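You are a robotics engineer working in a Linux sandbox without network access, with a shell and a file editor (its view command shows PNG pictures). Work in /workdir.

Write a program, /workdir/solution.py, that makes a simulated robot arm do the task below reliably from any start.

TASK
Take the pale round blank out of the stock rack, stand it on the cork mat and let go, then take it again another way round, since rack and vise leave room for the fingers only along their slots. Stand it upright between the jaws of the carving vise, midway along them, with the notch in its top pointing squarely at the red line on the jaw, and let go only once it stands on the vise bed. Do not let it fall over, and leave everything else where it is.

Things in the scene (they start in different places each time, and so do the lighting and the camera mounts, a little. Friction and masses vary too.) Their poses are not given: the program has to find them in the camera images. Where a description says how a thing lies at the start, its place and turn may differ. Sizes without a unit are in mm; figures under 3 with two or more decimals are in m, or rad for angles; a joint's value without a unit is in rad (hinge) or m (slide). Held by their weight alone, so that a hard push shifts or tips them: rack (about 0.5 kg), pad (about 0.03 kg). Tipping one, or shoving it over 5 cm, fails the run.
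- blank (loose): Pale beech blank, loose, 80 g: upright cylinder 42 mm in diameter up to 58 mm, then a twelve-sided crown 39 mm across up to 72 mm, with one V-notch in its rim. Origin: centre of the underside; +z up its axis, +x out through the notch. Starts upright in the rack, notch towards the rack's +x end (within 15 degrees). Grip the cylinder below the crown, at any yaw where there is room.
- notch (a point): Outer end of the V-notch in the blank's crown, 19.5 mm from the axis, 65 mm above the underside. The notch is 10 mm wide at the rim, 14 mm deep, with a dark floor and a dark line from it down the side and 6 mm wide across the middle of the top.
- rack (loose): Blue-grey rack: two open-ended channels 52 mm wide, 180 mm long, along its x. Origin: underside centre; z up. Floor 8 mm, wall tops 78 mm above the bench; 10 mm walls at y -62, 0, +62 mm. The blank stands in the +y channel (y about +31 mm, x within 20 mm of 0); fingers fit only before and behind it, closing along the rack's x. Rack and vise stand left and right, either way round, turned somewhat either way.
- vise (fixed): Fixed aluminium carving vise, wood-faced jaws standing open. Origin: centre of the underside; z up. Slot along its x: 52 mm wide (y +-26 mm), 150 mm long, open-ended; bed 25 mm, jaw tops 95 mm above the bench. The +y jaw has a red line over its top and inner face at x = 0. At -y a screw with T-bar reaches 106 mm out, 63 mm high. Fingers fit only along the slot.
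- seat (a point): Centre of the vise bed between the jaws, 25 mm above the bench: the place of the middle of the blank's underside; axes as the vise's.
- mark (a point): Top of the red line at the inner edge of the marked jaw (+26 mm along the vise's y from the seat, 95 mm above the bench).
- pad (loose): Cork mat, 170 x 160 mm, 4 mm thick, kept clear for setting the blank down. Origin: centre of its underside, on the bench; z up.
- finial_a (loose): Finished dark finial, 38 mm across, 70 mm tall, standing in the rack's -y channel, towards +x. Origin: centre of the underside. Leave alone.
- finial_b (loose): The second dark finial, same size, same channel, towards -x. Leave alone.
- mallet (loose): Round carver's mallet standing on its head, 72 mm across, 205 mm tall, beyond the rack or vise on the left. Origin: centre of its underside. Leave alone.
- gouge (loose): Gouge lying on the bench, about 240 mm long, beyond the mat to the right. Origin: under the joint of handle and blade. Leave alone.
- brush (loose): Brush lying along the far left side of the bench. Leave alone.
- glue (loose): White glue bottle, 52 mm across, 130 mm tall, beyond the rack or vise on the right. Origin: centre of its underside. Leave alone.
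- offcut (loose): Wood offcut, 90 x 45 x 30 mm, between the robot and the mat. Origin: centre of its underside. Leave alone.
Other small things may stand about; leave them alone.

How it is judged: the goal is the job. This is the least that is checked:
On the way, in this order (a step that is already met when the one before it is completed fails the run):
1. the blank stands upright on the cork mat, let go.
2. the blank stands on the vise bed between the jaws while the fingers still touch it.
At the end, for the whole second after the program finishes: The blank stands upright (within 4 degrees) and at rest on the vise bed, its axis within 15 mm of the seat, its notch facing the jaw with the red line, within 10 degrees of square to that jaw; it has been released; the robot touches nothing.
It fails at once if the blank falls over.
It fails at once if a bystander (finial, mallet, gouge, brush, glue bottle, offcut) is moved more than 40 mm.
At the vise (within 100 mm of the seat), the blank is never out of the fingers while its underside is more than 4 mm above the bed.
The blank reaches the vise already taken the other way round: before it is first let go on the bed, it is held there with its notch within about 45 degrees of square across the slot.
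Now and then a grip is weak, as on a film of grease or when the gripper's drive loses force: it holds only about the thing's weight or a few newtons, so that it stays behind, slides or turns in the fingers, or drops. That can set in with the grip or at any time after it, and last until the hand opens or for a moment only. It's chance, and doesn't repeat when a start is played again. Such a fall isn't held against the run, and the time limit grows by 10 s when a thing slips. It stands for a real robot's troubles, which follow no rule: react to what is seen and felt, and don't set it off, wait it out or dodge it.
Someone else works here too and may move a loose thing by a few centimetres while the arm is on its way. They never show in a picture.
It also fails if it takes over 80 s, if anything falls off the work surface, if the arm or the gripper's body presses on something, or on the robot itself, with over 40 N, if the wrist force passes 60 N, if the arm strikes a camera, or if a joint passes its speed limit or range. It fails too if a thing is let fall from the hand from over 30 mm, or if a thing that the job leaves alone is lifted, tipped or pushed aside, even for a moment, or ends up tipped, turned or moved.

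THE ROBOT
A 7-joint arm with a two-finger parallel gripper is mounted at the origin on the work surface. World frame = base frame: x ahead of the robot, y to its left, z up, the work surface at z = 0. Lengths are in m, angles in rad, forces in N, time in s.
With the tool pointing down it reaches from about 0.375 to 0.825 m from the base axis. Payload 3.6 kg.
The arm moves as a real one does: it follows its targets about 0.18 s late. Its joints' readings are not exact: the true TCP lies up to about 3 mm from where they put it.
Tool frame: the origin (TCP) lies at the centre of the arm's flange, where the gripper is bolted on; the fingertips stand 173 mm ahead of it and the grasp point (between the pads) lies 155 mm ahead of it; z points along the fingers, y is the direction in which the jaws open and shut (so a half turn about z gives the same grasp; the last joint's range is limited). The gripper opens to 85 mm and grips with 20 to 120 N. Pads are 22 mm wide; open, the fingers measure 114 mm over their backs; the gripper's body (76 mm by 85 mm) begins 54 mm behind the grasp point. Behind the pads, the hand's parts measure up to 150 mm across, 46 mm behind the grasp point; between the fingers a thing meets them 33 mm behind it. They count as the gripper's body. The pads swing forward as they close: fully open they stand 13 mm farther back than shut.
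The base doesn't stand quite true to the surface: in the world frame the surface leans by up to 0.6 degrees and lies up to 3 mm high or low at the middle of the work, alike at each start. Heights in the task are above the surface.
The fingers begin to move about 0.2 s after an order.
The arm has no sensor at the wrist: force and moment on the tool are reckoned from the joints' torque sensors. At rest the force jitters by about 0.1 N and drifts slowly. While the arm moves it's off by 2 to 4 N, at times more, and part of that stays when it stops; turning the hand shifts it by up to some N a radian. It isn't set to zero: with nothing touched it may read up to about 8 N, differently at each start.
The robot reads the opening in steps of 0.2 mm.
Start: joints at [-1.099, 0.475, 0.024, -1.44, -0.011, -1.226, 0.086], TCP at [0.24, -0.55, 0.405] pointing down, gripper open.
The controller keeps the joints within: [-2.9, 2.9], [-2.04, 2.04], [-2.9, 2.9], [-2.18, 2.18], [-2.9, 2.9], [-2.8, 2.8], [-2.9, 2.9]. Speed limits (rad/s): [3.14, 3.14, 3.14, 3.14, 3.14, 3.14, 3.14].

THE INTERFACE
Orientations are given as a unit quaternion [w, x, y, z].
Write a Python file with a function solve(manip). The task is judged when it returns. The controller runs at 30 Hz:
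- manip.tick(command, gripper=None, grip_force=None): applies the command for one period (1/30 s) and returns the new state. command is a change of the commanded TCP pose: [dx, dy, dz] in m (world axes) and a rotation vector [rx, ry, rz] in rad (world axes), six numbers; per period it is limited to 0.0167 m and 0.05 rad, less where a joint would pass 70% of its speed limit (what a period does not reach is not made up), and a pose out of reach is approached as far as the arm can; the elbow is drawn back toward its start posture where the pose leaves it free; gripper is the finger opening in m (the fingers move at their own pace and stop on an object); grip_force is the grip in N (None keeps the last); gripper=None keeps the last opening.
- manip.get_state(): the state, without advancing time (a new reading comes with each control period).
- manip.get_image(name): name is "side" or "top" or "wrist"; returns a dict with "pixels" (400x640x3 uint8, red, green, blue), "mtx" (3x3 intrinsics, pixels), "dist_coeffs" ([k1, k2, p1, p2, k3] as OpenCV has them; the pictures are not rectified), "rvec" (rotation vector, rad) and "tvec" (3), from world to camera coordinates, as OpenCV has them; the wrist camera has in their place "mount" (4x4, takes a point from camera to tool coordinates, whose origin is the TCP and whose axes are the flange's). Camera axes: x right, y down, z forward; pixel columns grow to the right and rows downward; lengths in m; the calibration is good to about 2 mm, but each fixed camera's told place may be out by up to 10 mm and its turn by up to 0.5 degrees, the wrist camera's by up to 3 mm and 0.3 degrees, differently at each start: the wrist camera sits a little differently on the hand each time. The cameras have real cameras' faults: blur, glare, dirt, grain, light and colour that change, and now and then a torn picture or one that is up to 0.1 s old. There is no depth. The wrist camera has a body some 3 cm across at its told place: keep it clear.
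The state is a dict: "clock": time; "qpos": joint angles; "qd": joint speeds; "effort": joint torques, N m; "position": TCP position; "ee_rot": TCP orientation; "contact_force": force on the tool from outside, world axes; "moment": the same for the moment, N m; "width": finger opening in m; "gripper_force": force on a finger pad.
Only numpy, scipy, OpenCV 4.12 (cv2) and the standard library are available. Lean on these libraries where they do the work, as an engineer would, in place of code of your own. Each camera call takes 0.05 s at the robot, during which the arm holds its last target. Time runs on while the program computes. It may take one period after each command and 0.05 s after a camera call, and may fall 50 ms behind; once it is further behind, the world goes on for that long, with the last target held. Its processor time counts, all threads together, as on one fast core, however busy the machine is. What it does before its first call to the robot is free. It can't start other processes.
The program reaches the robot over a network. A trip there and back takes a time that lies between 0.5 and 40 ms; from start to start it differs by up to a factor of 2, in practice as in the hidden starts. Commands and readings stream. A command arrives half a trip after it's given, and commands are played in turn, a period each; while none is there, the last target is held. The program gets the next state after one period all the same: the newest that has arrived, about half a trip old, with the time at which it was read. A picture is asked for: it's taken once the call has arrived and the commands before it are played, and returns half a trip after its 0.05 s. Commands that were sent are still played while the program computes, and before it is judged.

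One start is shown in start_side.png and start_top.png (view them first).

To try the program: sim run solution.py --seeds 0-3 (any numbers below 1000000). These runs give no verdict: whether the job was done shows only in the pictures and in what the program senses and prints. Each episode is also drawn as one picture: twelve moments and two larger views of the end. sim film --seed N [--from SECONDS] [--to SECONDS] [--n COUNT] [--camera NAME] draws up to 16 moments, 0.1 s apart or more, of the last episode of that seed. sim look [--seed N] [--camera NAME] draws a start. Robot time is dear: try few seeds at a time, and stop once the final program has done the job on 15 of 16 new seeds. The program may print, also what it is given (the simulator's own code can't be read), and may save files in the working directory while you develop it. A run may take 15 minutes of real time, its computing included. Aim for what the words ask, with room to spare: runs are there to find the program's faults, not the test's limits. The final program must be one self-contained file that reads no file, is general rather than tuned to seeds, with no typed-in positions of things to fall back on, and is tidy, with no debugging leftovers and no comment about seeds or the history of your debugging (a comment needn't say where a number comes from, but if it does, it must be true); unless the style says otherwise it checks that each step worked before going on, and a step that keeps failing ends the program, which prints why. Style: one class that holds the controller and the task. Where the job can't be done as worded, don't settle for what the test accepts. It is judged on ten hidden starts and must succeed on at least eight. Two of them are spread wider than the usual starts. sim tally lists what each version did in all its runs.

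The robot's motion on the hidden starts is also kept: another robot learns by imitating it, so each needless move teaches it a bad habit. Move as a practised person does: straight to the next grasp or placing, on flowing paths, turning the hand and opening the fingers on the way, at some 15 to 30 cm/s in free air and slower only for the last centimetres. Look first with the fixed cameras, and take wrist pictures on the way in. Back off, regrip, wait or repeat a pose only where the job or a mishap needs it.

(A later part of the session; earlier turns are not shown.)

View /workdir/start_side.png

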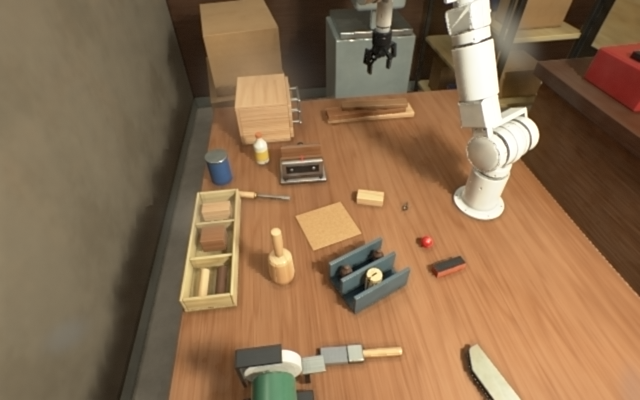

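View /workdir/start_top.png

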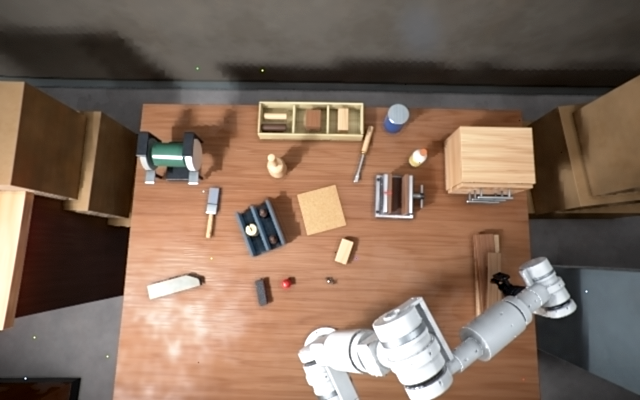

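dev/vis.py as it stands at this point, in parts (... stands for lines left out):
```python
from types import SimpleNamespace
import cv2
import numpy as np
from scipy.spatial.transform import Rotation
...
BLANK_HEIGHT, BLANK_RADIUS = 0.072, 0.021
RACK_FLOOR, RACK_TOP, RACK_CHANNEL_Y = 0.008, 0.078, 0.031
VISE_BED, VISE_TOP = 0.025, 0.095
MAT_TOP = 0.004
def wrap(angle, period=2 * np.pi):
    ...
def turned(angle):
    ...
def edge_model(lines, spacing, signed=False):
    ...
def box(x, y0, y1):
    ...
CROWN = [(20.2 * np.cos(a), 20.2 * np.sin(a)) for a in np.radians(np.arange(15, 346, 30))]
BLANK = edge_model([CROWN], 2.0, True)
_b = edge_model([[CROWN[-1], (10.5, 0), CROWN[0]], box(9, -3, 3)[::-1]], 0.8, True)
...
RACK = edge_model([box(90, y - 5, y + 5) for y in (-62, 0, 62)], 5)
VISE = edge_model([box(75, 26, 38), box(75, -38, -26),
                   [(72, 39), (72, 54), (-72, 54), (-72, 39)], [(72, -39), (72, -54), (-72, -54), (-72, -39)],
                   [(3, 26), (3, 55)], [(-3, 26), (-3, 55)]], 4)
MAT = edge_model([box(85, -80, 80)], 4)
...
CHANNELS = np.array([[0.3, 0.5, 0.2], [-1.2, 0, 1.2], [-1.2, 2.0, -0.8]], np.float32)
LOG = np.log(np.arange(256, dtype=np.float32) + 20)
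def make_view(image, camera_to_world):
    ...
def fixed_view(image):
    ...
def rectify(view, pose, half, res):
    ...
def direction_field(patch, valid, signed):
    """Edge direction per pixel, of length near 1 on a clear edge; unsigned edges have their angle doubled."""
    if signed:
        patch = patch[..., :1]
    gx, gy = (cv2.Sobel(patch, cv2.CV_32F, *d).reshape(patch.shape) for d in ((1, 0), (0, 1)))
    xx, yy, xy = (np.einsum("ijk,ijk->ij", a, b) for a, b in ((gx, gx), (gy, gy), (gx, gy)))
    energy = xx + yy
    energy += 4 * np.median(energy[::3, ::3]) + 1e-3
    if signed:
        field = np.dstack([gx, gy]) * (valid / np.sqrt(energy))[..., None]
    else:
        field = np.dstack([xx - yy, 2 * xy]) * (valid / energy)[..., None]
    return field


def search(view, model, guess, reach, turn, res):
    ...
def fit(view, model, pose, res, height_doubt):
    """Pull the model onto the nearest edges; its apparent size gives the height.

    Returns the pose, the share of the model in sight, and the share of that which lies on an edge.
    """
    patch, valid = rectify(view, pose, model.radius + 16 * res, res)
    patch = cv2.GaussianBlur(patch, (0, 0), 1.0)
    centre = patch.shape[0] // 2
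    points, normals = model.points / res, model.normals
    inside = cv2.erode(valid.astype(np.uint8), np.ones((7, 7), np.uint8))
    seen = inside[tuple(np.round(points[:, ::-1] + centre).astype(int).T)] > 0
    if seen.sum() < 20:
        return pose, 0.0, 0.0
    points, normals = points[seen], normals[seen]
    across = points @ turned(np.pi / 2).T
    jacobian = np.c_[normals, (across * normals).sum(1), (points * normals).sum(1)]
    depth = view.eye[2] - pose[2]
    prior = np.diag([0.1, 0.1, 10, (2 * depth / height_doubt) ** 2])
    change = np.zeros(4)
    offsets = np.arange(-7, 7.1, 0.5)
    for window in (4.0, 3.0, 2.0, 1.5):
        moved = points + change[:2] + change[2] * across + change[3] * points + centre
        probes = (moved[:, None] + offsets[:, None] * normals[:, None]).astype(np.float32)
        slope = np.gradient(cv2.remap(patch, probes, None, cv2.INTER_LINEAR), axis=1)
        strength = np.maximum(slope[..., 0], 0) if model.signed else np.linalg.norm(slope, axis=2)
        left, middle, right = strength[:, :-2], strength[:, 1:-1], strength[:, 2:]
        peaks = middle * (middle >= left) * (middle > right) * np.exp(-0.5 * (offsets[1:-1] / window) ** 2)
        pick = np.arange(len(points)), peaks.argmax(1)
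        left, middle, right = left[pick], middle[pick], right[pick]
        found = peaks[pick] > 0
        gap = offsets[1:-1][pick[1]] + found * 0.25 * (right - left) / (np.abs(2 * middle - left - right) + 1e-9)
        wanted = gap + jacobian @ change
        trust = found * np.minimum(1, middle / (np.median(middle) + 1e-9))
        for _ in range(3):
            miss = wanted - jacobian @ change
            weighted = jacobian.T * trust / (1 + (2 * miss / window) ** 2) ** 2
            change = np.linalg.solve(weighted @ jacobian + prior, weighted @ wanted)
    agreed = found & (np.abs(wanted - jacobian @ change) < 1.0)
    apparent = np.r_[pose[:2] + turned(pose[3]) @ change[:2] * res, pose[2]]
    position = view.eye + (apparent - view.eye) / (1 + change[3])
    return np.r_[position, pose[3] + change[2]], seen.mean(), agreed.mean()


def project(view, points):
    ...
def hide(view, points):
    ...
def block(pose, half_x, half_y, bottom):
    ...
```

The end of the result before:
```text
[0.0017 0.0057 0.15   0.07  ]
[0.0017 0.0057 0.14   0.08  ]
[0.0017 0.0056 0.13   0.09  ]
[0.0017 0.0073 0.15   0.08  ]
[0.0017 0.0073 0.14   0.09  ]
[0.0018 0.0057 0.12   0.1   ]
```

```bash
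cd /workdir; cat > solution.py <<'E'
"""Move the blank from the stock rack, by way of the cork mat, into the carving vise.

A pose is the array (x, y, z, yaw). The hand's pose is that of its grasp point; a thing's pose is
that of the middle of its top face, whose edges the cameras find.
"""
from collections import deque
from types import SimpleNamespace

import cv2
import numpy as np
from scipy.spatial.transform import Rotation

cv2.setNumThreads(1)

# Things (m).
BLANK_HEIGHT, BLANK_RADIUS = 0.072, 0.021
RACK_FLOOR, RACK_TOP = 0.008, 0.078
VISE_BED, VISE_TOP = 0.025, 0.095
MAT_TOP = 0.004

# Robot.
PERIOD = 1 / 30
GRASP_POINT = 0.155
FINGERTIP = 0.018            # ahead of the grasp point
ARM_DELAY, ARM_LAG = 4, 0.08  # periods, s
NEAREST_REACH = 0.41
WRIST_RANGE = np.radians(160)

# Handling.
GRIP_DEPTH = 0.025           # grasp point below the blank's top
OPENING = 0.072
GRIP_FORCE = 45
TRAVEL_SPEED, TURN_RATE, TOUCH_SPEED = 0.26, 1.35, 0.018
ACCELERATION = np.array([0.6, 0.7, 4.5])  # level, vertical, yaw
TOUCH_FORCE, BUMP_FORCE = 5, 14
QUARTER = np.pi / 2


def wrap(angle, period=2 * np.pi):
    return (angle + period / 2) % period - period / 2


def turned(angle):
    return np.array([[np.cos(angle), -np.sin(angle)], [np.sin(angle), np.cos(angle)]])


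def compose(frame, local):
    return frame + np.r_[turned(frame[3]) @ local[:2], local[2:]]


def relative(frame, pose):
    return np.r_[turned(-frame[3]) @ (pose - frame)[:2], pose[2] - frame[2], wrap(pose[3] - frame[3])]


def apart(a, b):
    return np.linalg.norm(a[:2] - b[:2])


def wrist_yaw(yaw, place):
    """The same yaw, written within half a turn of the direction in which the arm reaches to place."""
    bearing = np.arctan2(place[1], place[0])
    return bearing + wrap(yaw - bearing)


def wrist_allows(yaw, place):
    return abs(wrap(yaw - np.arctan2(place[1], place[0]))) < WRIST_RANGE


def transform(rotation, translation):
    matrix = np.eye(4)
    matrix[:3, :3], matrix[:3, 3] = rotation.as_matrix(), translation
    return matrix


def hand_pose(tool):
    point = tool[:3, 3] + GRASP_POINT * tool[:3, 2]
    return np.r_[point, wrist_yaw(np.arctan2(tool[1, 0], tool[0, 0]), point)]


def tool_frame(state):
    return transform(Rotation.from_quat(state["ee_rot"], scalar_first=True), state["position"])


# ---------------------------------------------------------------- edge models

def edge_model(outlines, signed=False):
    """Points and left-hand normals along (polyline, spacing) pairs in mm; if signed, left is brighter."""
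    points, normals = [], []
    for line, spacing in outlines:
        line = np.array(line, float)
        for a, b in zip(line, line[1:]):
            length = np.linalg.norm(b - a)
            count = max(2, round(length / spacing))
            points.append(a + np.outer((np.arange(count) + 0.5) / count, b - a))
            normals.append(np.tile(turned(QUARTER) @ (b - a) / length, (count, 1)))
    points = np.vstack(points) / 1000
    return SimpleNamespace(points=points, normals=np.vstack(normals), signed=signed,
                           radius=np.linalg.norm(points, axis=1).max())


def box(half_x, y0, y1):
    return [(-half_x, y0), (half_x, y0), (half_x, y1), (-half_x, y1), (-half_x, y0)]


RIM = [(20.4 * np.cos(a), 20.4 * np.sin(a)) for a in np.radians(np.arange(15, 346, 30))]
SPOT = [(5 * np.cos(a), -5 * np.sin(a)) for a in np.radians(np.arange(0, 361, 30))]
DISC = edge_model([(RIM, 2)], signed=True)
BLANK = edge_model([(RIM, 2), ([RIM[-1], (10.5, 0), RIM[0]], 0.8), (box(9, -3, 3)[::-1], 0.8)], signed=True)
RACK = edge_model([(box(90, y - 5, y + 5), 5) for y in (-62, 0, 62)])
VISE = edge_model([(box(75, 26, 38), 4), (box(75, -38, -26), 4),
                   ([(72, 39), (72, 54), (-72, 54), (-72, 39)], 4),
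                   ([(72, -39), (72, -54), (-72, -54), (-72, -39)], 4),
                   ([(3, 26), (3, 55)], 4), ([(-3, 26), (-3, 55)], 4)])
MAT = edge_model([(box(85, -80, 80), 4)])

# Log colour to three channels: brightness, blue against red, green against both.
LOG = np.log(np.arange(256, dtype=np.float32) + 20)
CHANNELS = np.array([[0.3, 0.5, 0.2], [-1.2, 0, 1.2], [-1.2, 2.0, -0.8]], np.float32)


# --------------------------------------------------------------------- vision

def make_view(image, camera_to_world):
    return SimpleNamespace(pixels=image["pixels"], mtx=image["mtx"], dist=image["dist_coeffs"],
                           to_camera=np.linalg.inv(camera_to_world), eye=camera_to_world[:3, 3],
                           clear=np.full(image["pixels"].shape[:2], 255, np.uint8))


def project(view, points):
    local = points @ view.to_camera[:3, :3].T + view.to_camera[:3, 3]
    return cv2.projectPoints(local, np.zeros(3), np.zeros(3), view.mtx, view.dist)[0][:, 0]


def hide(view, pose, outline, height):
    """Mark the prism with this outline, from the pose down by height, as blocking the view."""
    corners = np.array(outline) @ turned(pose[3]).T + pose[:2]
    points = np.vstack([np.c_[corners, np.full(len(corners), z)] for z in (pose[2], pose[2] - height)])
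    pixels = np.clip(project(view, points), -2000, 2000).astype(np.int32)
    cv2.fillConvexPoly(view.clear, cv2.convexHull(pixels), 0)


def rectify(view, pose, half, res):
    """The picture laid on the level plane through the pose, along its axes, and where that is valid."""
    size = 2 * np.ceil(np.broadcast_to(half, 2) / res).astype(int) + 1
    plane = np.zeros((4, 3))
    plane[:2, :2] = turned(pose[3]) * res
    plane[:, 2] = *(pose[:2] - plane[:2, :2] @ (size // 2)), pose[2], 1
    maps = cv2.initUndistortRectifyMap(view.mtx, view.dist, np.linalg.inv(view.to_camera[:3] @ plane),
                                       np.eye(3), tuple(size), cv2.CV_32FC1)
    patch = cv2.remap(view.pixels, *maps, cv2.INTER_LINEAR, borderMode=cv2.BORDER_REPLICATE)
    valid = cv2.remap(view.clear, *maps, cv2.INTER_NEAREST) > 0
    return cv2.transform(cv2.LUT(patch, LOG), CHANNELS), valid


def brightest_blob(view, pose, half, channel, size):
    """Where, within half of the pose, a patch of this size stands out most in the channel."""
    res = size / 16
    plane = rectify(view, pose, half, res)[0][..., channel]
    peak = cv2.minMaxLoc(cv2.blur(plane, (15, 15)) - cv2.blur(plane, (35, 35)))[3]
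    return compose(pose, np.r_[(peak - np.array(plane.shape[::-1]) // 2) * res, 0, 0])


def direction_field(patch, valid, signed):
    """Edge direction per pixel, of length near 1 on a clear edge; unsigned edges have their angle doubled."""
    if signed:
        patch = patch[..., :1]
    gx, gy = (cv2.Sobel(patch, cv2.CV_32F, *order).reshape(patch.shape) for order in ((1, 0), (0, 1)))
    xx, yy, xy = (np.einsum("ijk,ijk->ij", a, b) for a, b in ((gx, gx), (gy, gy), (gx, gy)))
    energy = xx + yy
    energy += 4 * np.median(energy[::3, ::3]) + 1e-3
    if signed:
        return np.dstack([gx, gy]) * (valid / np.sqrt(energy))[..., None]
    return np.dstack([xx - yy, 2 * xy]) * (valid / energy)[..., None]


def search(view, model, guess, reach, turn, res):
    """Best match of the model within reach (m) and turn (rad) of the guess: its pose and score."""
    patch, valid = rectify(view, guess, model.radius + np.asarray(reach) + 2 * res, res / 2)
    field = direction_field(cv2.pyrDown(patch), valid[::2, ::2], model.signed)
    half = int(model.radius / res) + 1
    best = (-np.inf,)
    for angle in np.linspace(-turn, turn, 2 * int(np.ceil(turn * half / 2.5)) + 1):
        cells = np.round(model.points @ turned(angle).T / res).astype(int) + half
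        heading = (np.arctan2(*model.normals.T[::-1]) + angle) * (1 if model.signed else 2)
        template = np.zeros((2 * half + 1, 2 * half + 1, 2), np.float32)
        np.add.at(template, (cells[:, 1], cells[:, 0]), np.c_[np.cos(heading), np.sin(heading)])
        _, score, _, corner = cv2.minMaxLoc(cv2.matchTemplate(field, template, cv2.TM_CCORR))
        best = max(best, (score / len(cells), corner, angle))
    score, corner, angle = best
    shift = (np.add(corner, half) - (np.array(patch.shape[1::-1]) - 1) / 4) * res
    return compose(guess, np.r_[shift, 0, angle]), score


def fit(view, model, pose, res, height_doubt=0.01):
    """Pull the model onto the nearest edges; its apparent size gives the height.

    Returns the pose, the share of the model in sight, and the share of that which lies on an edge.
    """
    patch, valid = rectify(view, pose, model.radius + 16 * res, res)
    patch = cv2.GaussianBlur(patch, (0, 0), 1.0)
    centre = patch.shape[0] // 2
    points = model.points / res
    inside = cv2.erode(valid.astype(np.uint8), np.ones((7, 7), np.uint8))
    seen = inside[tuple(np.round(points[:, ::-1] + centre).astype(int).T)] > 0
    if seen.sum() < 20:
        return pose, 0.0, 0.0
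    points, normals = points[seen], model.normals[seen]
    across = points @ turned(QUARTER).T
    jacobian = np.c_[normals, (across * normals).sum(1), (points * normals).sum(1)]
    prior = np.diag([0.1, 0.1, 10, (2 * (view.eye[2] - pose[2]) / height_doubt) ** 2])
    change = np.zeros(4)  # shift, turn and growth in the plane
    offsets = np.arange(-7, 7.1, 0.5)
    for window in (4.0, 3.0, 2.0, 1.5):
        moved = points + change[:2] + change[2] * across + change[3] * points + centre
        probes = (moved[:, None] + offsets[:, None] * normals[:, None]).astype(np.float32)
        slope = np.gradient(cv2.remap(patch, probes, None, cv2.INTER_LINEAR), axis=1)
        strength = np.maximum(slope[..., 0], 0) if model.signed else np.linalg.norm(slope, axis=2)
        left, middle, right = strength[:, :-2], strength[:, 1:-1], strength[:, 2:]
        peaks = middle * (middle >= left) * (middle > right) * np.exp(-0.5 * (offsets[1:-1] / window) ** 2)
        pick = np.arange(len(points)), peaks.argmax(1)
        left, middle, right, found = left[pick], middle[pick], right[pick], peaks[pick] > 0
        between = found * 0.25 * (right - left) / (np.abs(2 * middle - left - right) + 1e-9)
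        wanted = offsets[1:-1][pick[1]] + between + jacobian @ change
        trust = found * np.minimum(1, middle / (np.median(middle) + 1e-9))
        for _ in range(3):
            weighted = jacobian.T * trust / (1 + (2 * (wanted - jacobian @ change) / window) ** 2) ** 2
            change = np.linalg.solve(weighted @ jacobian + prior, weighted @ wanted)
    agreed = found & (np.abs(wanted - jacobian @ change) < 1.0)
    apparent = compose(pose, np.r_[change[:2] * res, 0, change[2]])
    position = view.eye + (apparent[:3] - view.eye) / (1 + change[3])
    return np.r_[position, apparent[3]], seen.mean(), agreed.mean()


def find_fixture(view, model, guess, reach, turn):
    """Rack, vise or mat in a wrist picture, or None."""
    pose, score = search(view, model, guess, reach, turn, 0.003)
    pose, _, _ = fit(view, model, pose, 0.0012)
    pose, seen, agreed = fit(view, model, pose, 0.0007)
    return pose if seen > 0.4 and score > 0.35 * seen and agreed > 0.4 else None


def find_blank(view, guess, reach, turn):
    """The top of the upright blank in a wrist picture, or None."""
    if reach > 0.01:
        guess, _ = search(view, DISC, guess, reach, 0, 0.0015)
    pose, score = search(view, BLANK, guess, 0.005, turn, 0.001)
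    pose, _, _ = fit(view, BLANK, pose, 0.0005, 0.04)
    pose, seen, agreed = fit(view, BLANK, pose, 0.0003, 0.02)
    return pose if seen > 0.5 and score > 0.4 * seen and agreed > 0.45 else None


def red_line_side(view, vise):
    """How much more the middle of the +y jaw stands out in red than that of the -y jaw."""
    patch = rectify(view, vise, (0.04, 0.06), 0.002)[0]
    red = -patch[..., 2] - 0.3 * patch[..., 1]
    line = (cv2.blur(red, (3, 9)) - cv2.blur(red, (15, 9)))[:, 14:27]
    return line[47:55].max() - line[6:14].max()


class BlankSetter:
    """The arm's controller and the task."""

    def __init__(self, manip):
        self.manip = manip
        self.state = manip.get_state()
        self.hand = hand_pose(tool_frame(self.state))
        self.command = self.hand.copy()
        self.velocity = np.zeros(4)
        self.sent = deque([self.command] * ARM_DELAY, maxlen=ARM_DELAY)
        self.expected = self.command.copy()
        self.track = deque([self.hand], maxlen=4)
        self.forces = deque([self.state["contact_force"]], maxlen=20)
        self.opening = OPENING
        self.rack = self.vise = self.mat = self.blank = None
        self.held = None       # the blank's pose in the hand's frame while it is gripped
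        self.rested = False    # it has stood on the mat, let go

    # ------------------------------------------------------------- controller

    def step(self, goal, climb=0.2, level=TRAVEL_SPEED):
        """One period towards the goal, within the limits of speed and acceleration."""
        gap = goal - self.command
        sizes = np.array([np.linalg.norm(gap[:2]), abs(gap[2]), abs(gap[3])])
        turn = np.clip(sizes[2] * level / max(sizes[0] - 0.06, 1e-3), 0.2, TURN_RATE)
        soft = 0.06 * ACCELERATION
        speeds = np.minimum([level, climb, turn], np.sqrt(2 * ACCELERATION * sizes + soft ** 2) - soft)
        speeds[:2] *= min(1, 0.28 / (np.linalg.norm(speeds[:2]) + 1e-9))
        groups = [0, 0, 1, 2]
        change = gap * (speeds / (sizes + 1e-9))[groups] - self.velocity
        rates = np.array([np.linalg.norm(change[:2]), abs(change[2]), abs(change[3])]) / PERIOD
        self.velocity += change * np.minimum(1, 1.3 * ACCELERATION / (rates + 1e-9))[groups]
        self.send(self.velocity * PERIOD)

    def send(self, move):
        self.state = self.manip.tick(np.r_[move[:3], 0, 0, move[3]], self.opening, GRIP_FORCE)
        self.command = self.command + move
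        self.take_reading()

    def take_reading(self):
        """Note the new state, and trim the command by what the arm's lag does not explain."""
        self.hand = hand_pose(tool_frame(self.state))
        self.track.append(self.hand)
        self.forces.append(self.state["contact_force"])
        pace = (self.sent[0] - self.expected) / ARM_LAG
        self.expected += pace * ARM_LAG * (1 - np.exp(-PERIOD / ARM_LAG))
        self.sent.append(self.command)
        level = np.linalg.norm(pace[:2])
        gain = np.array([0.15, 0.15, 0.03, 0.1]) / (1 + (np.r_[level, level, pace[2:]] / [0.04, 0.04, 0.01, 0.1]) ** 2)
        trim = gain * (self.hand - self.expected) * (abs(self.push()) < 3)
        self.command = self.command + trim
        self.expected += trim
        self.sent = deque((pose + trim for pose in self.sent), maxlen=ARM_DELAY)

    def push(self):
        """Upward force on the hand beyond what it has read lately."""
        return self.forces[-1][2] - np.median([force[2] for force in self.forces])

    def pause(self, seconds):
        goal = self.command.copy()
        for _ in range(round(seconds / PERIOD)):
            self.step(goal)

    def rise(self, height):
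        goal = np.r_[self.command[:2], max(height, self.command[2]), self.command[3]]
        while goal[2] - self.command[2] > 0.001:
            self.step(goal)

    # ---------------------------------------------------------------- sensing

    def fixed_view(self, name):
        image = self.manip.get_image(name)
        return make_view(image, np.linalg.inv(transform(Rotation.from_rotvec(image["rvec"]), image["tvec"])))

    def wrist_view(self):
        """A wrist picture, with the hand's pose when it was taken and how far the hand had just moved."""
        before = self.state
        image = self.manip.get_image("wrist")
        after = self.state = self.manip.get_state()
        elapsed = max(after["clock"] - before["clock"], 1e-3)
        share = np.clip(1 - 0.05 / elapsed, 0, 1)
        first, last = (Rotation.from_quat(s["ee_rot"], scalar_first=True) for s in (before, after))
        tool = transform(Rotation.from_rotvec(share * (last * first.inv()).as_rotvec()) * first,
                         before["position"] + share * (after["position"] - before["position"]))
        view = make_view(image, tool @ image["mount"])
        view.hand = hand_pose(tool)
        view.drift = apart(view.hand, self.track[0]) + 0.05 * abs(view.hand[3] - self.track[0][3])
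        for _ in range(round(elapsed / PERIOD)):
            self.take_reading()
        return view

    def hide_hand(self, view):
        half = self.state["width"] / 2
        for inner, outer in ((half - 0.002, half + 0.02), (-half - 0.02, -half + 0.002)):
            hide(view, view.hand + [0, 0, 0.04, 0], box(0.014, inner, outer), 0.04 + FINGERTIP)
        hide(view, view.hand + [0, 0, 0.06, 0], box(0.02, -0.075, 0.075), 0.035)
        if self.held is not None:
            hide(view, compose(view.hand, self.held), np.array(RIM) * 0.00115, BLANK_HEIGHT)

    def survey(self):
        """Find rack, blank, vise and mat with the fixed cameras."""
        for _ in range(4):
            top, side = self.fixed_view("top"), self.fixed_view("side")
            workspace = np.array([0.55, 0, RACK_TOP, 0])
            rack = brightest_blob(top, workspace, (0.27, 0.52), channel=1, size=0.125)
            rack, rack_score = search(top, RACK, rack, 0.04, QUARTER, 0.004)
            blank = brightest_blob(top, rack, (0.08, 0.04), channel=0, size=0.032)
            blank[2] = RACK_FLOOR + BLANK_HEIGHT
            other_side = np.array([workspace[0], -0.28 * np.sign(rack[1]), VISE_TOP, 0])
            vise, vise_score = search(top, VISE, other_side, 0.24, QUARTER, 0.004)
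            if red_line_side(top, vise) < -0.04:
                vise[3] += np.pi
            mats = []
            for view in (top, side):
                hide(view, rack, box(0.095, -0.072, 0.072), RACK_TOP)
                hide(view, vise, box(0.088, -0.085, 0.085), VISE_TOP)
                mats.append(search(view, MAT, np.r_[workspace[:2], MAT_TOP, 0], 0.24, QUARTER / 2, 0.004))
            (mat, mat_score), (other, _) = sorted(mats, key=lambda found: -found[1])
            if min(rack_score, vise_score) > 0.4 and (apart(mat, other) < 0.045 or mat_score > 0.5):
                self.rack, self.blank, self.vise, self.mat = rack, blank, vise, mat
                self.state = self.manip.get_state()
                return
        raise RuntimeError("the fixed cameras do not show the rack, the vise and the mat")

    def station(self, pose):
        """The rack or vise in whose slot a blank at this pose stands, or None."""
        for fixture, half_x, half_y in ((self.rack, 0.11, 0.06), (self.vise, 0.095, 0.03)):
            x, y = relative(fixture, pose)[:2]
            if abs(x) < half_x and abs(y) < half_y:
                return fixture
        return None

    def update(self, name, pose, view):
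        """Take a new sighting of a thing; True if it is a steady one that bears out the last."""
        if pose is None:
            return False
        old = getattr(self, name)
        pose[3] = old[3] + wrap(pose[3] - old[3])
        agrees = apart(pose, old) < 0.003 + view.drift and abs(pose[3] - old[3]) < 0.06
        old[:] = pose
        return agrees and view.drift < 0.004

    def watch_blank(self):
        view = self.wrist_view()
        if self.station(self.blank) is self.rack and view.hand[2] > self.rack[2] + 0.03:
            self.hide_hand(view)
            place = relative(self.rack, self.blank)
            self.update("rack", find_fixture(view, RACK, self.rack, 0.06, 0.25), view)
            self.blank[:] = compose(self.rack, place)
            view.clear[:] = 255
        return self.update("blank", find_blank(view, self.blank, 0.06, np.pi), view)

    def watch_grip(self, view):
        seen = find_blank(view, compose(view.hand, self.held), 0.02, 0.5)
        if seen is not None:
            self.held = relative(view.hand, seen)
        return seen is not None

    def watch_mat(self):
        view = self.wrist_view()
        self.watch_grip(view)
        self.hide_hand(view)
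        seen = find_fixture(view, MAT, self.mat, 0.06, 0.25)
        if seen is not None and apart(seen, self.mat) > 0.012:
            self.mat[:2] = seen[:2]
        return True

    def watch_vise(self):
        view = self.wrist_view()
        gripped = self.watch_grip(view)
        self.hide_hand(view)
        return self.update("vise", find_fixture(view, VISE, self.vise, 0.035, 0.12), view) and gripped

    # --------------------------------------------------------------- planning

    def second_grip(self, notch, place, yaw_before):
        """Cost and yaw of the best grip on a free-standing blank that puts its notch across the fingers."""
        options = []
        for side in (1, -1):
            at_vise = self.vise[3] + side * QUARTER
            here = notch + (side - 1) * QUARTER
            at_vise, here = wrist_yaw(at_vise, self.vise), wrist_yaw(here, place)
            cost = (here - yaw_before) ** 2 + (at_vise - here) ** 2
            cost += 100 * (not wrist_allows(at_vise, self.vise)) + 10 * (not wrist_allows(here, place))
            cost += np.sin(at_vise) * self.vise[1] > 0  # camera outwards, where the tall things stand
            options.append((cost, here))
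        return min(options)

    def grip_yaw(self):
        fixture = self.station(self.blank)
        if fixture is None:
            return self.second_grip(self.blank[3], self.blank, self.command[3])[1]
        yaws = [wrist_yaw(fixture[3] + side * QUARTER, self.blank) for side in (1, -1)]
        return min(yaws, key=lambda yaw: (not wrist_allows(yaw, self.blank), abs(yaw - self.command[3])))

    def mat_yaw(self):
        """The yaw for setting down that shares the turning out between the two carries."""
        yaws = wrist_yaw(np.radians(np.arange(-145, 146, 5)) + np.arctan2(self.mat[1], self.mat[0]), self.mat)
        return min(yaws, key=lambda yaw: (yaw - self.command[3]) ** 2
                   + self.second_grip(yaw + self.held[3], self.mat, yaw)[0])

    def hand_over(self, place, support, yaw):
        """The hand's pose when the held blank stands at place on a support of this height."""
        return np.r_[place[:2] - turned(yaw) @ self.held[:2], support + BLANK_HEIGHT - self.held[2], yaw]

    def grip_is_square(self):
        return abs(wrap(self.held[3], np.pi)) < np.radians(7)

    # ----------------------------------------------------------------- motion

    def holding(self):
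        return self.state["width"] > 0.035

    def approach(self, aim, watch, leave, cruise, gate, sink, tolerance):
        """Rise, travel and come down to the pose aim() in one flowing move, with pictures on the way in.

        Travel begins at the height leave. The hand passes the height gate above the aim only when it is
        lined up within tolerance and watch() has confirmed the aim. False if it fails or loses the blank.
        """
        anchor = self.command.copy()
        lifting, confirmed, entered, wait, patience = True, False, False, 0, 12
        while patience > 0:
            goal = aim()
            off = apart(goal, self.hand)
            askew = abs(goal[3] - self.hand[3])
            if self.held is not None and not self.holding():
                return False
            if off < 0.1 and askew < 0.5 and wait <= 0 and self.hand[2] > goal[2] + gate - 0.015:
                confirmed, wait = watch(), 7
                patience -= 1
                continue
            wait -= 1
            if entered and off > tolerance + 0.004:
                anchor, lifting, leave = self.command.copy(), True, goal[2] + gate - 0.003
                entered = False
            entered = entered or (confirmed and off < tolerance and askew < 15 * tolerance)
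            if entered:
                if self.push() > BUMP_FORCE:
                    self.back_off()
                    self.rise(goal[2] + gate + 0.02)
                    return False
                if self.command[2] < goal[2] + (0.001 if self.held is None else 0.016):
                    return True
                deep = self.command[2] < goal[2] + gate - 0.025
                self.step(goal + [0, 0, 0 if self.held is None else 0.007, 0], max(sink, 0.11) if deep else sink)
                continue
            near = apart(goal, self.command) < 0.07
            target = np.r_[goal[:2], goal[2] + gate if near else cruise, goal[3]]
            lifting = lifting and self.command[2] < min(leave, target[2] - 0.002)
            if lifting:
                target[[0, 1, 3]] = anchor[[0, 1, 3]]
            else:
                target[:2] = self.around_base(target[:2])
            rising = target[2] > self.command[2]
            self.step(target, 0.2 if rising else sink if near else 0.03)
        return False

    def around_base(self, target):
        """The target, or a point as far away on a heading that keeps the hand within the arm's reach."""
        here = self.command[:2]
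        way = target - here
        radius, length = np.linalg.norm(here), np.linalg.norm(way)
        limit = min(NEAREST_REACH, np.linalg.norm(target))
        along = np.clip(-here @ way / (length ** 2 + 1e-12), 0, 1)
        if along in (0, 1) or np.linalg.norm(here + along * way) >= limit:
            return target
        side = np.sign(here[0] * way[1] - here[1] * way[0])
        return here - turned(-side * np.arcsin(min(1, limit / radius))) @ here * length / radius

    def back_off(self):
        """Take the load off a contact at once."""
        self.velocity[:] = 0
        self.send(np.array([0, 0, np.clip(self.hand[2] - self.command[2], 0, 0.016), 0]))

    def touch_down(self, goal):
        """Lower the held blank until its support is felt; False if it is not."""
        goal = goal - [0, 0, 0.02, 0]
        while self.command[2] > goal[2] + 0.001 and self.holding():
            self.step(goal, TOUCH_SPEED)
            if self.push() > TOUCH_FORCE:
                self.velocity[:] = 0
                self.pause(2 * PERIOD)
                if self.push() > TOUCH_FORCE:
                    return True
        return False

    def close(self):
        self.opening = 0.0
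        goal = self.command.copy()
        for _ in range(40):
            self.step(goal)
            if self.state["gripper_force"] > 0.6 * GRIP_FORCE:
                return 0.04 < self.state["width"] < 0.045
        return False

    def release(self):
        self.opening = OPENING
        self.held = None
        goal = self.command.copy()
        for _ in range(40):
            self.step(goal)
            if self.state["width"] > 0.054:
                return
        raise RuntimeError("the fingers do not open")

    # ------------------------------------------------------------------- task

    def take(self):
        """Grip the standing blank along its slot, or across its notch where it stands free."""
        fixture = self.station(self.blank)
        yaw = self.grip_yaw()
        guide = self.blank if fixture is None else fixture
        offset = yaw - guide[3]

        def aim():
            return np.r_[self.blank[:2], self.blank[2] - GRIP_DEPTH, guide[3] + offset]

        around = apart(self.blank, self.hand) < 0.008 and self.hand[2] < self.blank[2]
        rim = max(self.blank[2], 0 if fixture is None else fixture[2])
        gate = 0 if around else rim + FINGERTIP + 0.005 - aim()[2]
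        if not self.approach(aim, self.watch_blank, leave=0 if around else 0.12, cruise=0.21,
                             gate=gate, sink=0.11, tolerance=0.003):
            return False
        if not self.close():
            self.release()
            return False
        self.held = relative(self.hand, self.blank)
        return True

    def leave_height(self):
        fixture = self.station(self.blank)
        return (0.05 if fixture is None else fixture[2] + 0.005) + BLANK_HEIGHT - self.held[2]

    def set_down(self, aim, watch, cruise, gate, sink, tolerance):
        if self.approach(aim, watch, self.leave_height(), cruise, gate, sink, tolerance) and self.touch_down(aim()):
            self.blank = compose(self.hand, self.held)
            self.back_off()
            self.release()
            return True
        raise RuntimeError("set down failed")

    def stand_on_mat(self):
        yaw = self.mat_yaw()
        self.rested = self.set_down(lambda: self.hand_over(self.mat, self.mat[2], yaw), self.watch_mat,
                                    cruise=0.17, gate=0.03, sink=0.15, tolerance=0.012)

    def stand_in_vise(self):
        def aim():
            yaw = wrist_yaw(self.vise[3] + QUARTER - self.held[3], self.vise)
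            return self.hand_over(self.vise, self.vise[2] - VISE_TOP + VISE_BED, yaw)

        self.set_down(aim, self.watch_vise, cruise=0.205, gate=VISE_TOP - VISE_BED + 0.01, sink=0.06, tolerance=0.002)
        self.rise(self.vise[2] + 0.05)
        self.watch_blank()
        self.watch_vise()
        print("final", relative(self.vise, self.blank) * [1e3, 1e3, 1e3, 57.3])
        return True

    def run(self):
        self.survey()
        for _ in range(6):
            if not self.take():
                continue
            if not (self.rested and self.grip_is_square()):
                self.stand_on_mat()
            elif self.stand_in_vise():
                return
        raise RuntimeError("too many attempts")


def solve(manip):
    try:
        BlankSetter(manip).run()
    except RuntimeError as error:
        print(f"Stopped: {error}")
E
sed -i 's/        seen = find_blank(view, compose(view.hand, self.held), 0.02, 0.5)/        if self.held is None:\n            return False\n&/' solution.py
cat > dev/tail.py <<'E'


# ---- development recorder, appended to the solution ----
import pickle, time, traceback
_LOG = {'ticks': [], 'pics': [], 'ev': []}
class _Rec:
    def __init__(s, m): s.m = m; s.b = None
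    def get_state(s): return s.m.get_state()
    def tick(s, c, g=None, f=None):
        st = s.m.tick(c, g, f); _LOG['ticks'].append((np.array(c), g, st, s.b.command.copy())); return st
    def get_image(s, n):
        a = s.m.get_state(); im = s.m.get_image(n); _LOG['pics'].append([n, im, a, s.m.get_state(), []]); return im
_R = [None]
def _f(p):
    if isinstance(p, np.ndarray) and p.shape == (4,): return '[%.1f %.1f %.1f %.1f]' % tuple(p * [1e3, 1e3, 1e3, 57.296])
    if isinstance(p, tuple): return ' '.join(map(_f, p))
    if isinstance(p, (float, np.floating)): return '%.3f' % p
    return str(p)
def _ev(t): _LOG['ev'].append('%6.2f %s' % (_R[0].m.get_state()['clock'], t))
_N = {id(v): k for k, v in list(globals().items()) if isinstance(v, SimpleNamespace)}
def _wrapf(name):
    fn = globals()[name]
    def w(view, model, *a, **k):
        r = fn(view, model, *a, **k)
        _LOG['pics'][-1][4].append((name, _N.get(id(model)), r[0].copy(), r[1:], view.to_camera, a)); return r
    globals()[name] = w
_wrapf('search'); _wrapf('fit')
def _wrapm(name, enter):
    fn = getattr(BlankSetter, name)
    def w(self, *a, **k):
        if enter: _ev('> ' + name)
        t = time.process_time(); r = fn(self, *a, **k); t = time.process_time() - t
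        x = ''
        if name.startswith('watch') or name == 'survey':
            x = ' pic%d %.0fms hand %s blank %s held %s' % (len(_LOG['pics']) - 1, t * 1e3, _f(self.hand), _f(self.blank), _f(self.held))
            for n in ('rack', 'vise', 'mat'):
                if name == 'survey' or n in name or (n == 'rack' and name == 'watch_blank' and not self.rested): x += ' %s %s' % (n, _f(getattr(self, n)))
        else: x = ' hand %s w %.1f' % (_f(self.hand), self.state['width'] * 1e3)
        _ev('< %s %s%s' % (name, _f(r), x)); return r
    setattr(BlankSetter, name, w)
for _n in dir(BlankSetter):
    if _n in ('survey', 'approach', 'touch_down', 'close', 'release', 'take', 'rise') or _n.startswith(('stand_', 'recover', 'put_', 'seek', 'check')) or (_n.startswith('watch') and _n != 'watch_grip'):
        _wrapm(_n, _n.startswith(('stand_', 'recover', 'put_', 'seek')) or _n == 'take')
def solve(manip):
    r = _R[0] = _Rec(manip); b = r.b = BlankSetter(r)
    try: b.run()
    except RuntimeError as e: print('Stopped:', e)
    except Exception: traceback.print_exc()
    _ev('end')
    try:
        v = b.wrist_view(); bl = find_blank(v, b.blank, .03, np.pi); b.hide_hand(v); vi = find_fixture(v, VISE, b.vise, .03, .12)
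        print('END blank in vise frame', _f(relative(vi, bl)))
    except Exception as e: print('END not seen', repr(e))
    key = int(abs(_LOG['pics'][0][1]['tvec'][0]) * 1e8); print('key', key)
    pickle.dump(_LOG, open(f'data/k{key}.pkl', 'wb'))
E
cat > dev/go.sh <<'E'
#!/bin/bash
cd /workdir; cat solution.py $2 dev/tail.py > dev/run.py
sim run dev/run.py --seeds $1 > data/out.txt 2>&1
python3 - <<'P'
import re,os
seed=None
for l in open('data/out.txt'):
    m=re.match(r'seed (\d+):',l)
    if m: seed=m[1]
    m=re.match(r'\s+key (\d+)',l)
    if m: os.rename(f'data/k{m[1]}.pkl',f'data/run{seed}.pkl')
    elif 'printed:' not in l: print(l.rstrip().replace('(forces smoothed over 0.04 s; joint_speed as a share of its limit)',''))
P
E
chmod +x dev/go.sh
cat > dev/show.py <<'E'
import sys,pickle,numpy as np,cv2
sys.path.insert(0,'/workdir'); import solution as S
from types import SimpleNamespace as NS
L=pickle.load(open(f'/workdir/data/run{sys.argv[1]}.pkl','rb'))
if len(sys.argv)==2: print('\n'.join(L['ev'])); sys.exit()
ids=range(2,len(L['pics'])) if sys.argv[2]=='all' else [int(x) for x in sys.argv[2].split(',')]
out=[]
for i in ids:
    n,im,a,b,calls=L['pics'][i]; img=im['pixels'][...,::-1].copy(); y=14
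    cv2.putText(img,f'{i} t={b["clock"]:.2f}',(520,14),0,.5,(255,255,0),1)
    for j,(fn,mn,p,q,T,args) in enumerate(calls):
        last=j+1==len(calls) or calls[j+1][0]=='search'
        if fn=='search' or last:
            cv2.putText(img,f'{fn} {mn} '+' '.join('%.2f'%x for x in q),(3,y),0,.45,(0,255,255),1); y+=14
        if fn=='fit' and last:
            m=getattr(S,mn); v=NS(to_camera=T,mtx=im['mtx'],dist=im['dist_coeffs'])
            for u in S.project(v,np.c_[m.points@S.turned(p[3]).T+p[:2],np.full(len(m.points),p[2])]): cv2.circle(img,tuple(np.clip(u+.5,-999,999).astype(int)),1 if mn!='BLANK' else 0,(0,255,0),-1)
    out.append(img)
c=3 if len(out)<13 else 4
while len(out)%c: out.append(out[0]*0)
o=np.vstack([np.hstack(out[i:i+c]) for i in range(0,len(out),c)])
if c==4: o=cv2.resize(o,None,fx=.78,fy=.78,interpolation=cv2.INTER_AREA)
cv2.imwrite('/workdir/data/a.png',o)
E
dev/go.sh 1; python3 dev/show.py 1; python3 dev/show.py 1 all
```

View /workdir/data/a.png

```text
seed 1: ran (20.68 s, 0.71 s of it while the program computed)
  peaks : {'wrist_N': 18.61, 'joint_speed': 0.47}
    final [-0.12578163  1.70950368  4.42685144 90.31596735]
    END blank in vise frame [-0.2 1.3 3.6 89.8]
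seed 1 drawn, picture: /workdir/pics/film_28_1.png
1 run
  0.37 < survey None pic1 208ms hand [244.2 -548.6 249.3 -66.1] blank [527.1 384.5 80.0 -15.0] held None rack [538.0 340.1 78.0 -15.0] vise [544.0 -294.0 95.0 24.0] mat [670.0 84.0 4.0 18.0]
  0.37 > take
  4.25 < watch_blank False pic2 67ms hand [502.7 310.4 210.8 -105.0] blank [535.0 364.5 81.7 -20.4] held None rack [545.1 329.9 77.5 -15.2]
  4.63 < watch_blank False pic3 61ms hand [520.9 354.8 192.6 -105.2] blank [535.3 363.5 84.6 -20.8] held None rack [545.5 329.2 77.7 -15.2]
  5.02 < watch_blank False pic4 64ms hand [534.3 365.4 167.9 -105.2] blank [535.5 363.4 81.6 -19.8] held None rack [545.5 328.1 77.4 -15.3]
  5.40 < watch_blank True pic5 66ms hand [536.0 359.6 140.8 -105.6] blank [535.1 363.7 81.6 -19.6] held None rack [545.2 328.3 77.4 -15.3]
  5.78 < watch_blank False pic6 66ms hand [531.6 367.5 114.8 -104.9] blank [536.0 362.5 81.3 -20.2] held None rack [529.5 267.3 77.6 -15.4]
  6.10 < watch_blank True pic7 45ms hand [537.8 359.2 89.1 -105.8] blank [535.5 361.7 82.8 -20.9] held None rack [529.5 267.3 77.6 -15.4]
  6.40 < approach True hand [535.3 362.1 66.7 -105.4] w 71.9
  6.87 < close True hand [534.4 362.1 56.7 -105.3] w 40.8
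  6.87 < take True hand [534.4 362.1 56.7 -105.3] w 40.8
  6.87 > stand_on_mat
  8.45 < watch_mat True pic8 38ms hand [640.4 147.9 169.8 -42.6] blank [535.5 361.7 82.8 -20.9] held [-0.7 2.5 26.4 84.7] mat [670.0 84.0 4.0 18.0]
  8.77 < watch_mat True pic9 37ms hand [658.3 107.5 147.2 -37.9] blank [535.5 361.7 82.8 -20.9] held [-0.7 2.6 26.3 84.6] mat [670.0 84.0 4.0 18.0]
  9.08 < watch_mat True pic10 34ms hand [671.2 81.9 112.2 -38.2] blank [535.5 361.7 82.8 -20.9] held [-0.8 2.4 26.3 84.8] mat [670.0 84.0 4.0 18.0]
  9.40 < watch_mat True pic11 36ms hand [670.0 80.9 76.7 -37.9] blank [535.5 361.7 82.8 -20.9] held [-0.6 2.5 26.5 84.7] mat [670.0 84.0 4.0 18.0]
  9.40 < approach True hand [670.0 80.9 76.7 -37.9] w 40.8
 10.13 < touch_down True hand [668.7 77.1 52.9 -38.2] w 40.8
 10.50 < release None hand [668.0 77.1 51.0 -38.2] w 55.2
 10.50 < stand_on_mat None hand [668.0 77.1 51.0 -38.2] w 55.2
 10.50 > take
 11.62 < watch_blank False pic12 47ms hand [670.2 72.6 51.1 24.7] blank [665.0 78.8 76.8 47.2] held None
 11.93 < watch_blank False pic13 45ms hand [666.3 75.6 49.8 40.1] blank [665.0 78.3 77.2 47.0] held None
 12.24 < watch_blank True pic14 44ms hand [665.0 77.9 51.2 45.9] blank [664.7 77.7 76.6 46.7] held None
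 12.24 < approach True hand [665.0 77.9 51.2 45.9] w 71.9
 12.76 < close True hand [665.1 80.4 54.8 46.9] w 40.8
 12.76 < take True hand [665.1 80.4 54.8 46.9] w 40.8
 12.76 > stand_in_vise
 14.73 < watch_vise False pic15 24ms hand [567.2 -223.1 208.2 110.7] blank [664.7 77.7 76.6 46.7] held [-2.1 2.4 22.2 -0.5] vise [544.0 -294.0 95.0 24.0]
 15.04 < watch_vise False pic16 26ms hand [550.9 -267.4 197.8 114.3] blank [664.7 77.7 76.6 46.7] held [-1.9 2.3 22.5 -0.4] vise [544.0 -294.0 95.0 24.0]
 15.35 < watch_vise False pic17 23ms hand [545.7 -290.0 181.0 114.2] blank [664.7 77.7 76.6 46.7] held [-1.9 2.3 22.5 -0.3] vise [554.2 -306.4 100.8 25.8]
 15.66 < watch_vise True pic18 28ms hand [549.3 -295.6 165.1 115.6] blank [664.7 77.7 76.6 46.7] held [-1.9 2.3 22.4 -0.2] vise [554.8 -307.1 99.5 25.8]
 15.97 < watch_vise True pic19 27ms hand [556.3 -302.1 159.4 116.2] blank [664.7 77.7 76.6 46.7] held [-1.9 2.3 22.5 -0.3] vise [555.0 -307.9 96.1 25.9]
 16.27 < watch_vise True pic20 27ms hand [555.8 -304.9 154.8 116.2] blank [664.7 77.7 76.6 46.7] held [-1.9 2.3 22.5 -0.3] vise [555.2 -308.2 94.9 26.0]
 16.58 < watch_vise True pic21 28ms hand [557.7 -304.5 142.2 116.4] blank [664.7 77.7 76.6 46.7] held [-1.8 2.4 22.4 -0.3] vise [554.9 -308.2 95.6 25.9]
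 17.05 < approach True hand [555.1 -306.1 110.2 116.1] w 40.8
 18.05 < touch_down True hand [556.3 -305.5 75.0 116.2] w 40.8
 18.42 < release None hand [554.9 -304.8 73.9 116.2] w 55.2
 19.05 < rise None hand [556.6 -305.7 130.6 116.2] w 71.9
 19.12 < watch_blank True pic22 39ms hand [556.6 -305.6 137.0 116.2] blank [554.5 -307.0 99.1 116.3] held None
 19.20 < watch_vise False pic23 18ms hand [556.6 -305.6 140.8 116.2] blank [554.5 -307.0 99.1 116.3] held None vise [555.4 -308.5 94.7 26.0]
 19.20 < stand_in_vise True hand [556.6 -305.6 140.8 116.2] w 71.9
 19.20 end
```

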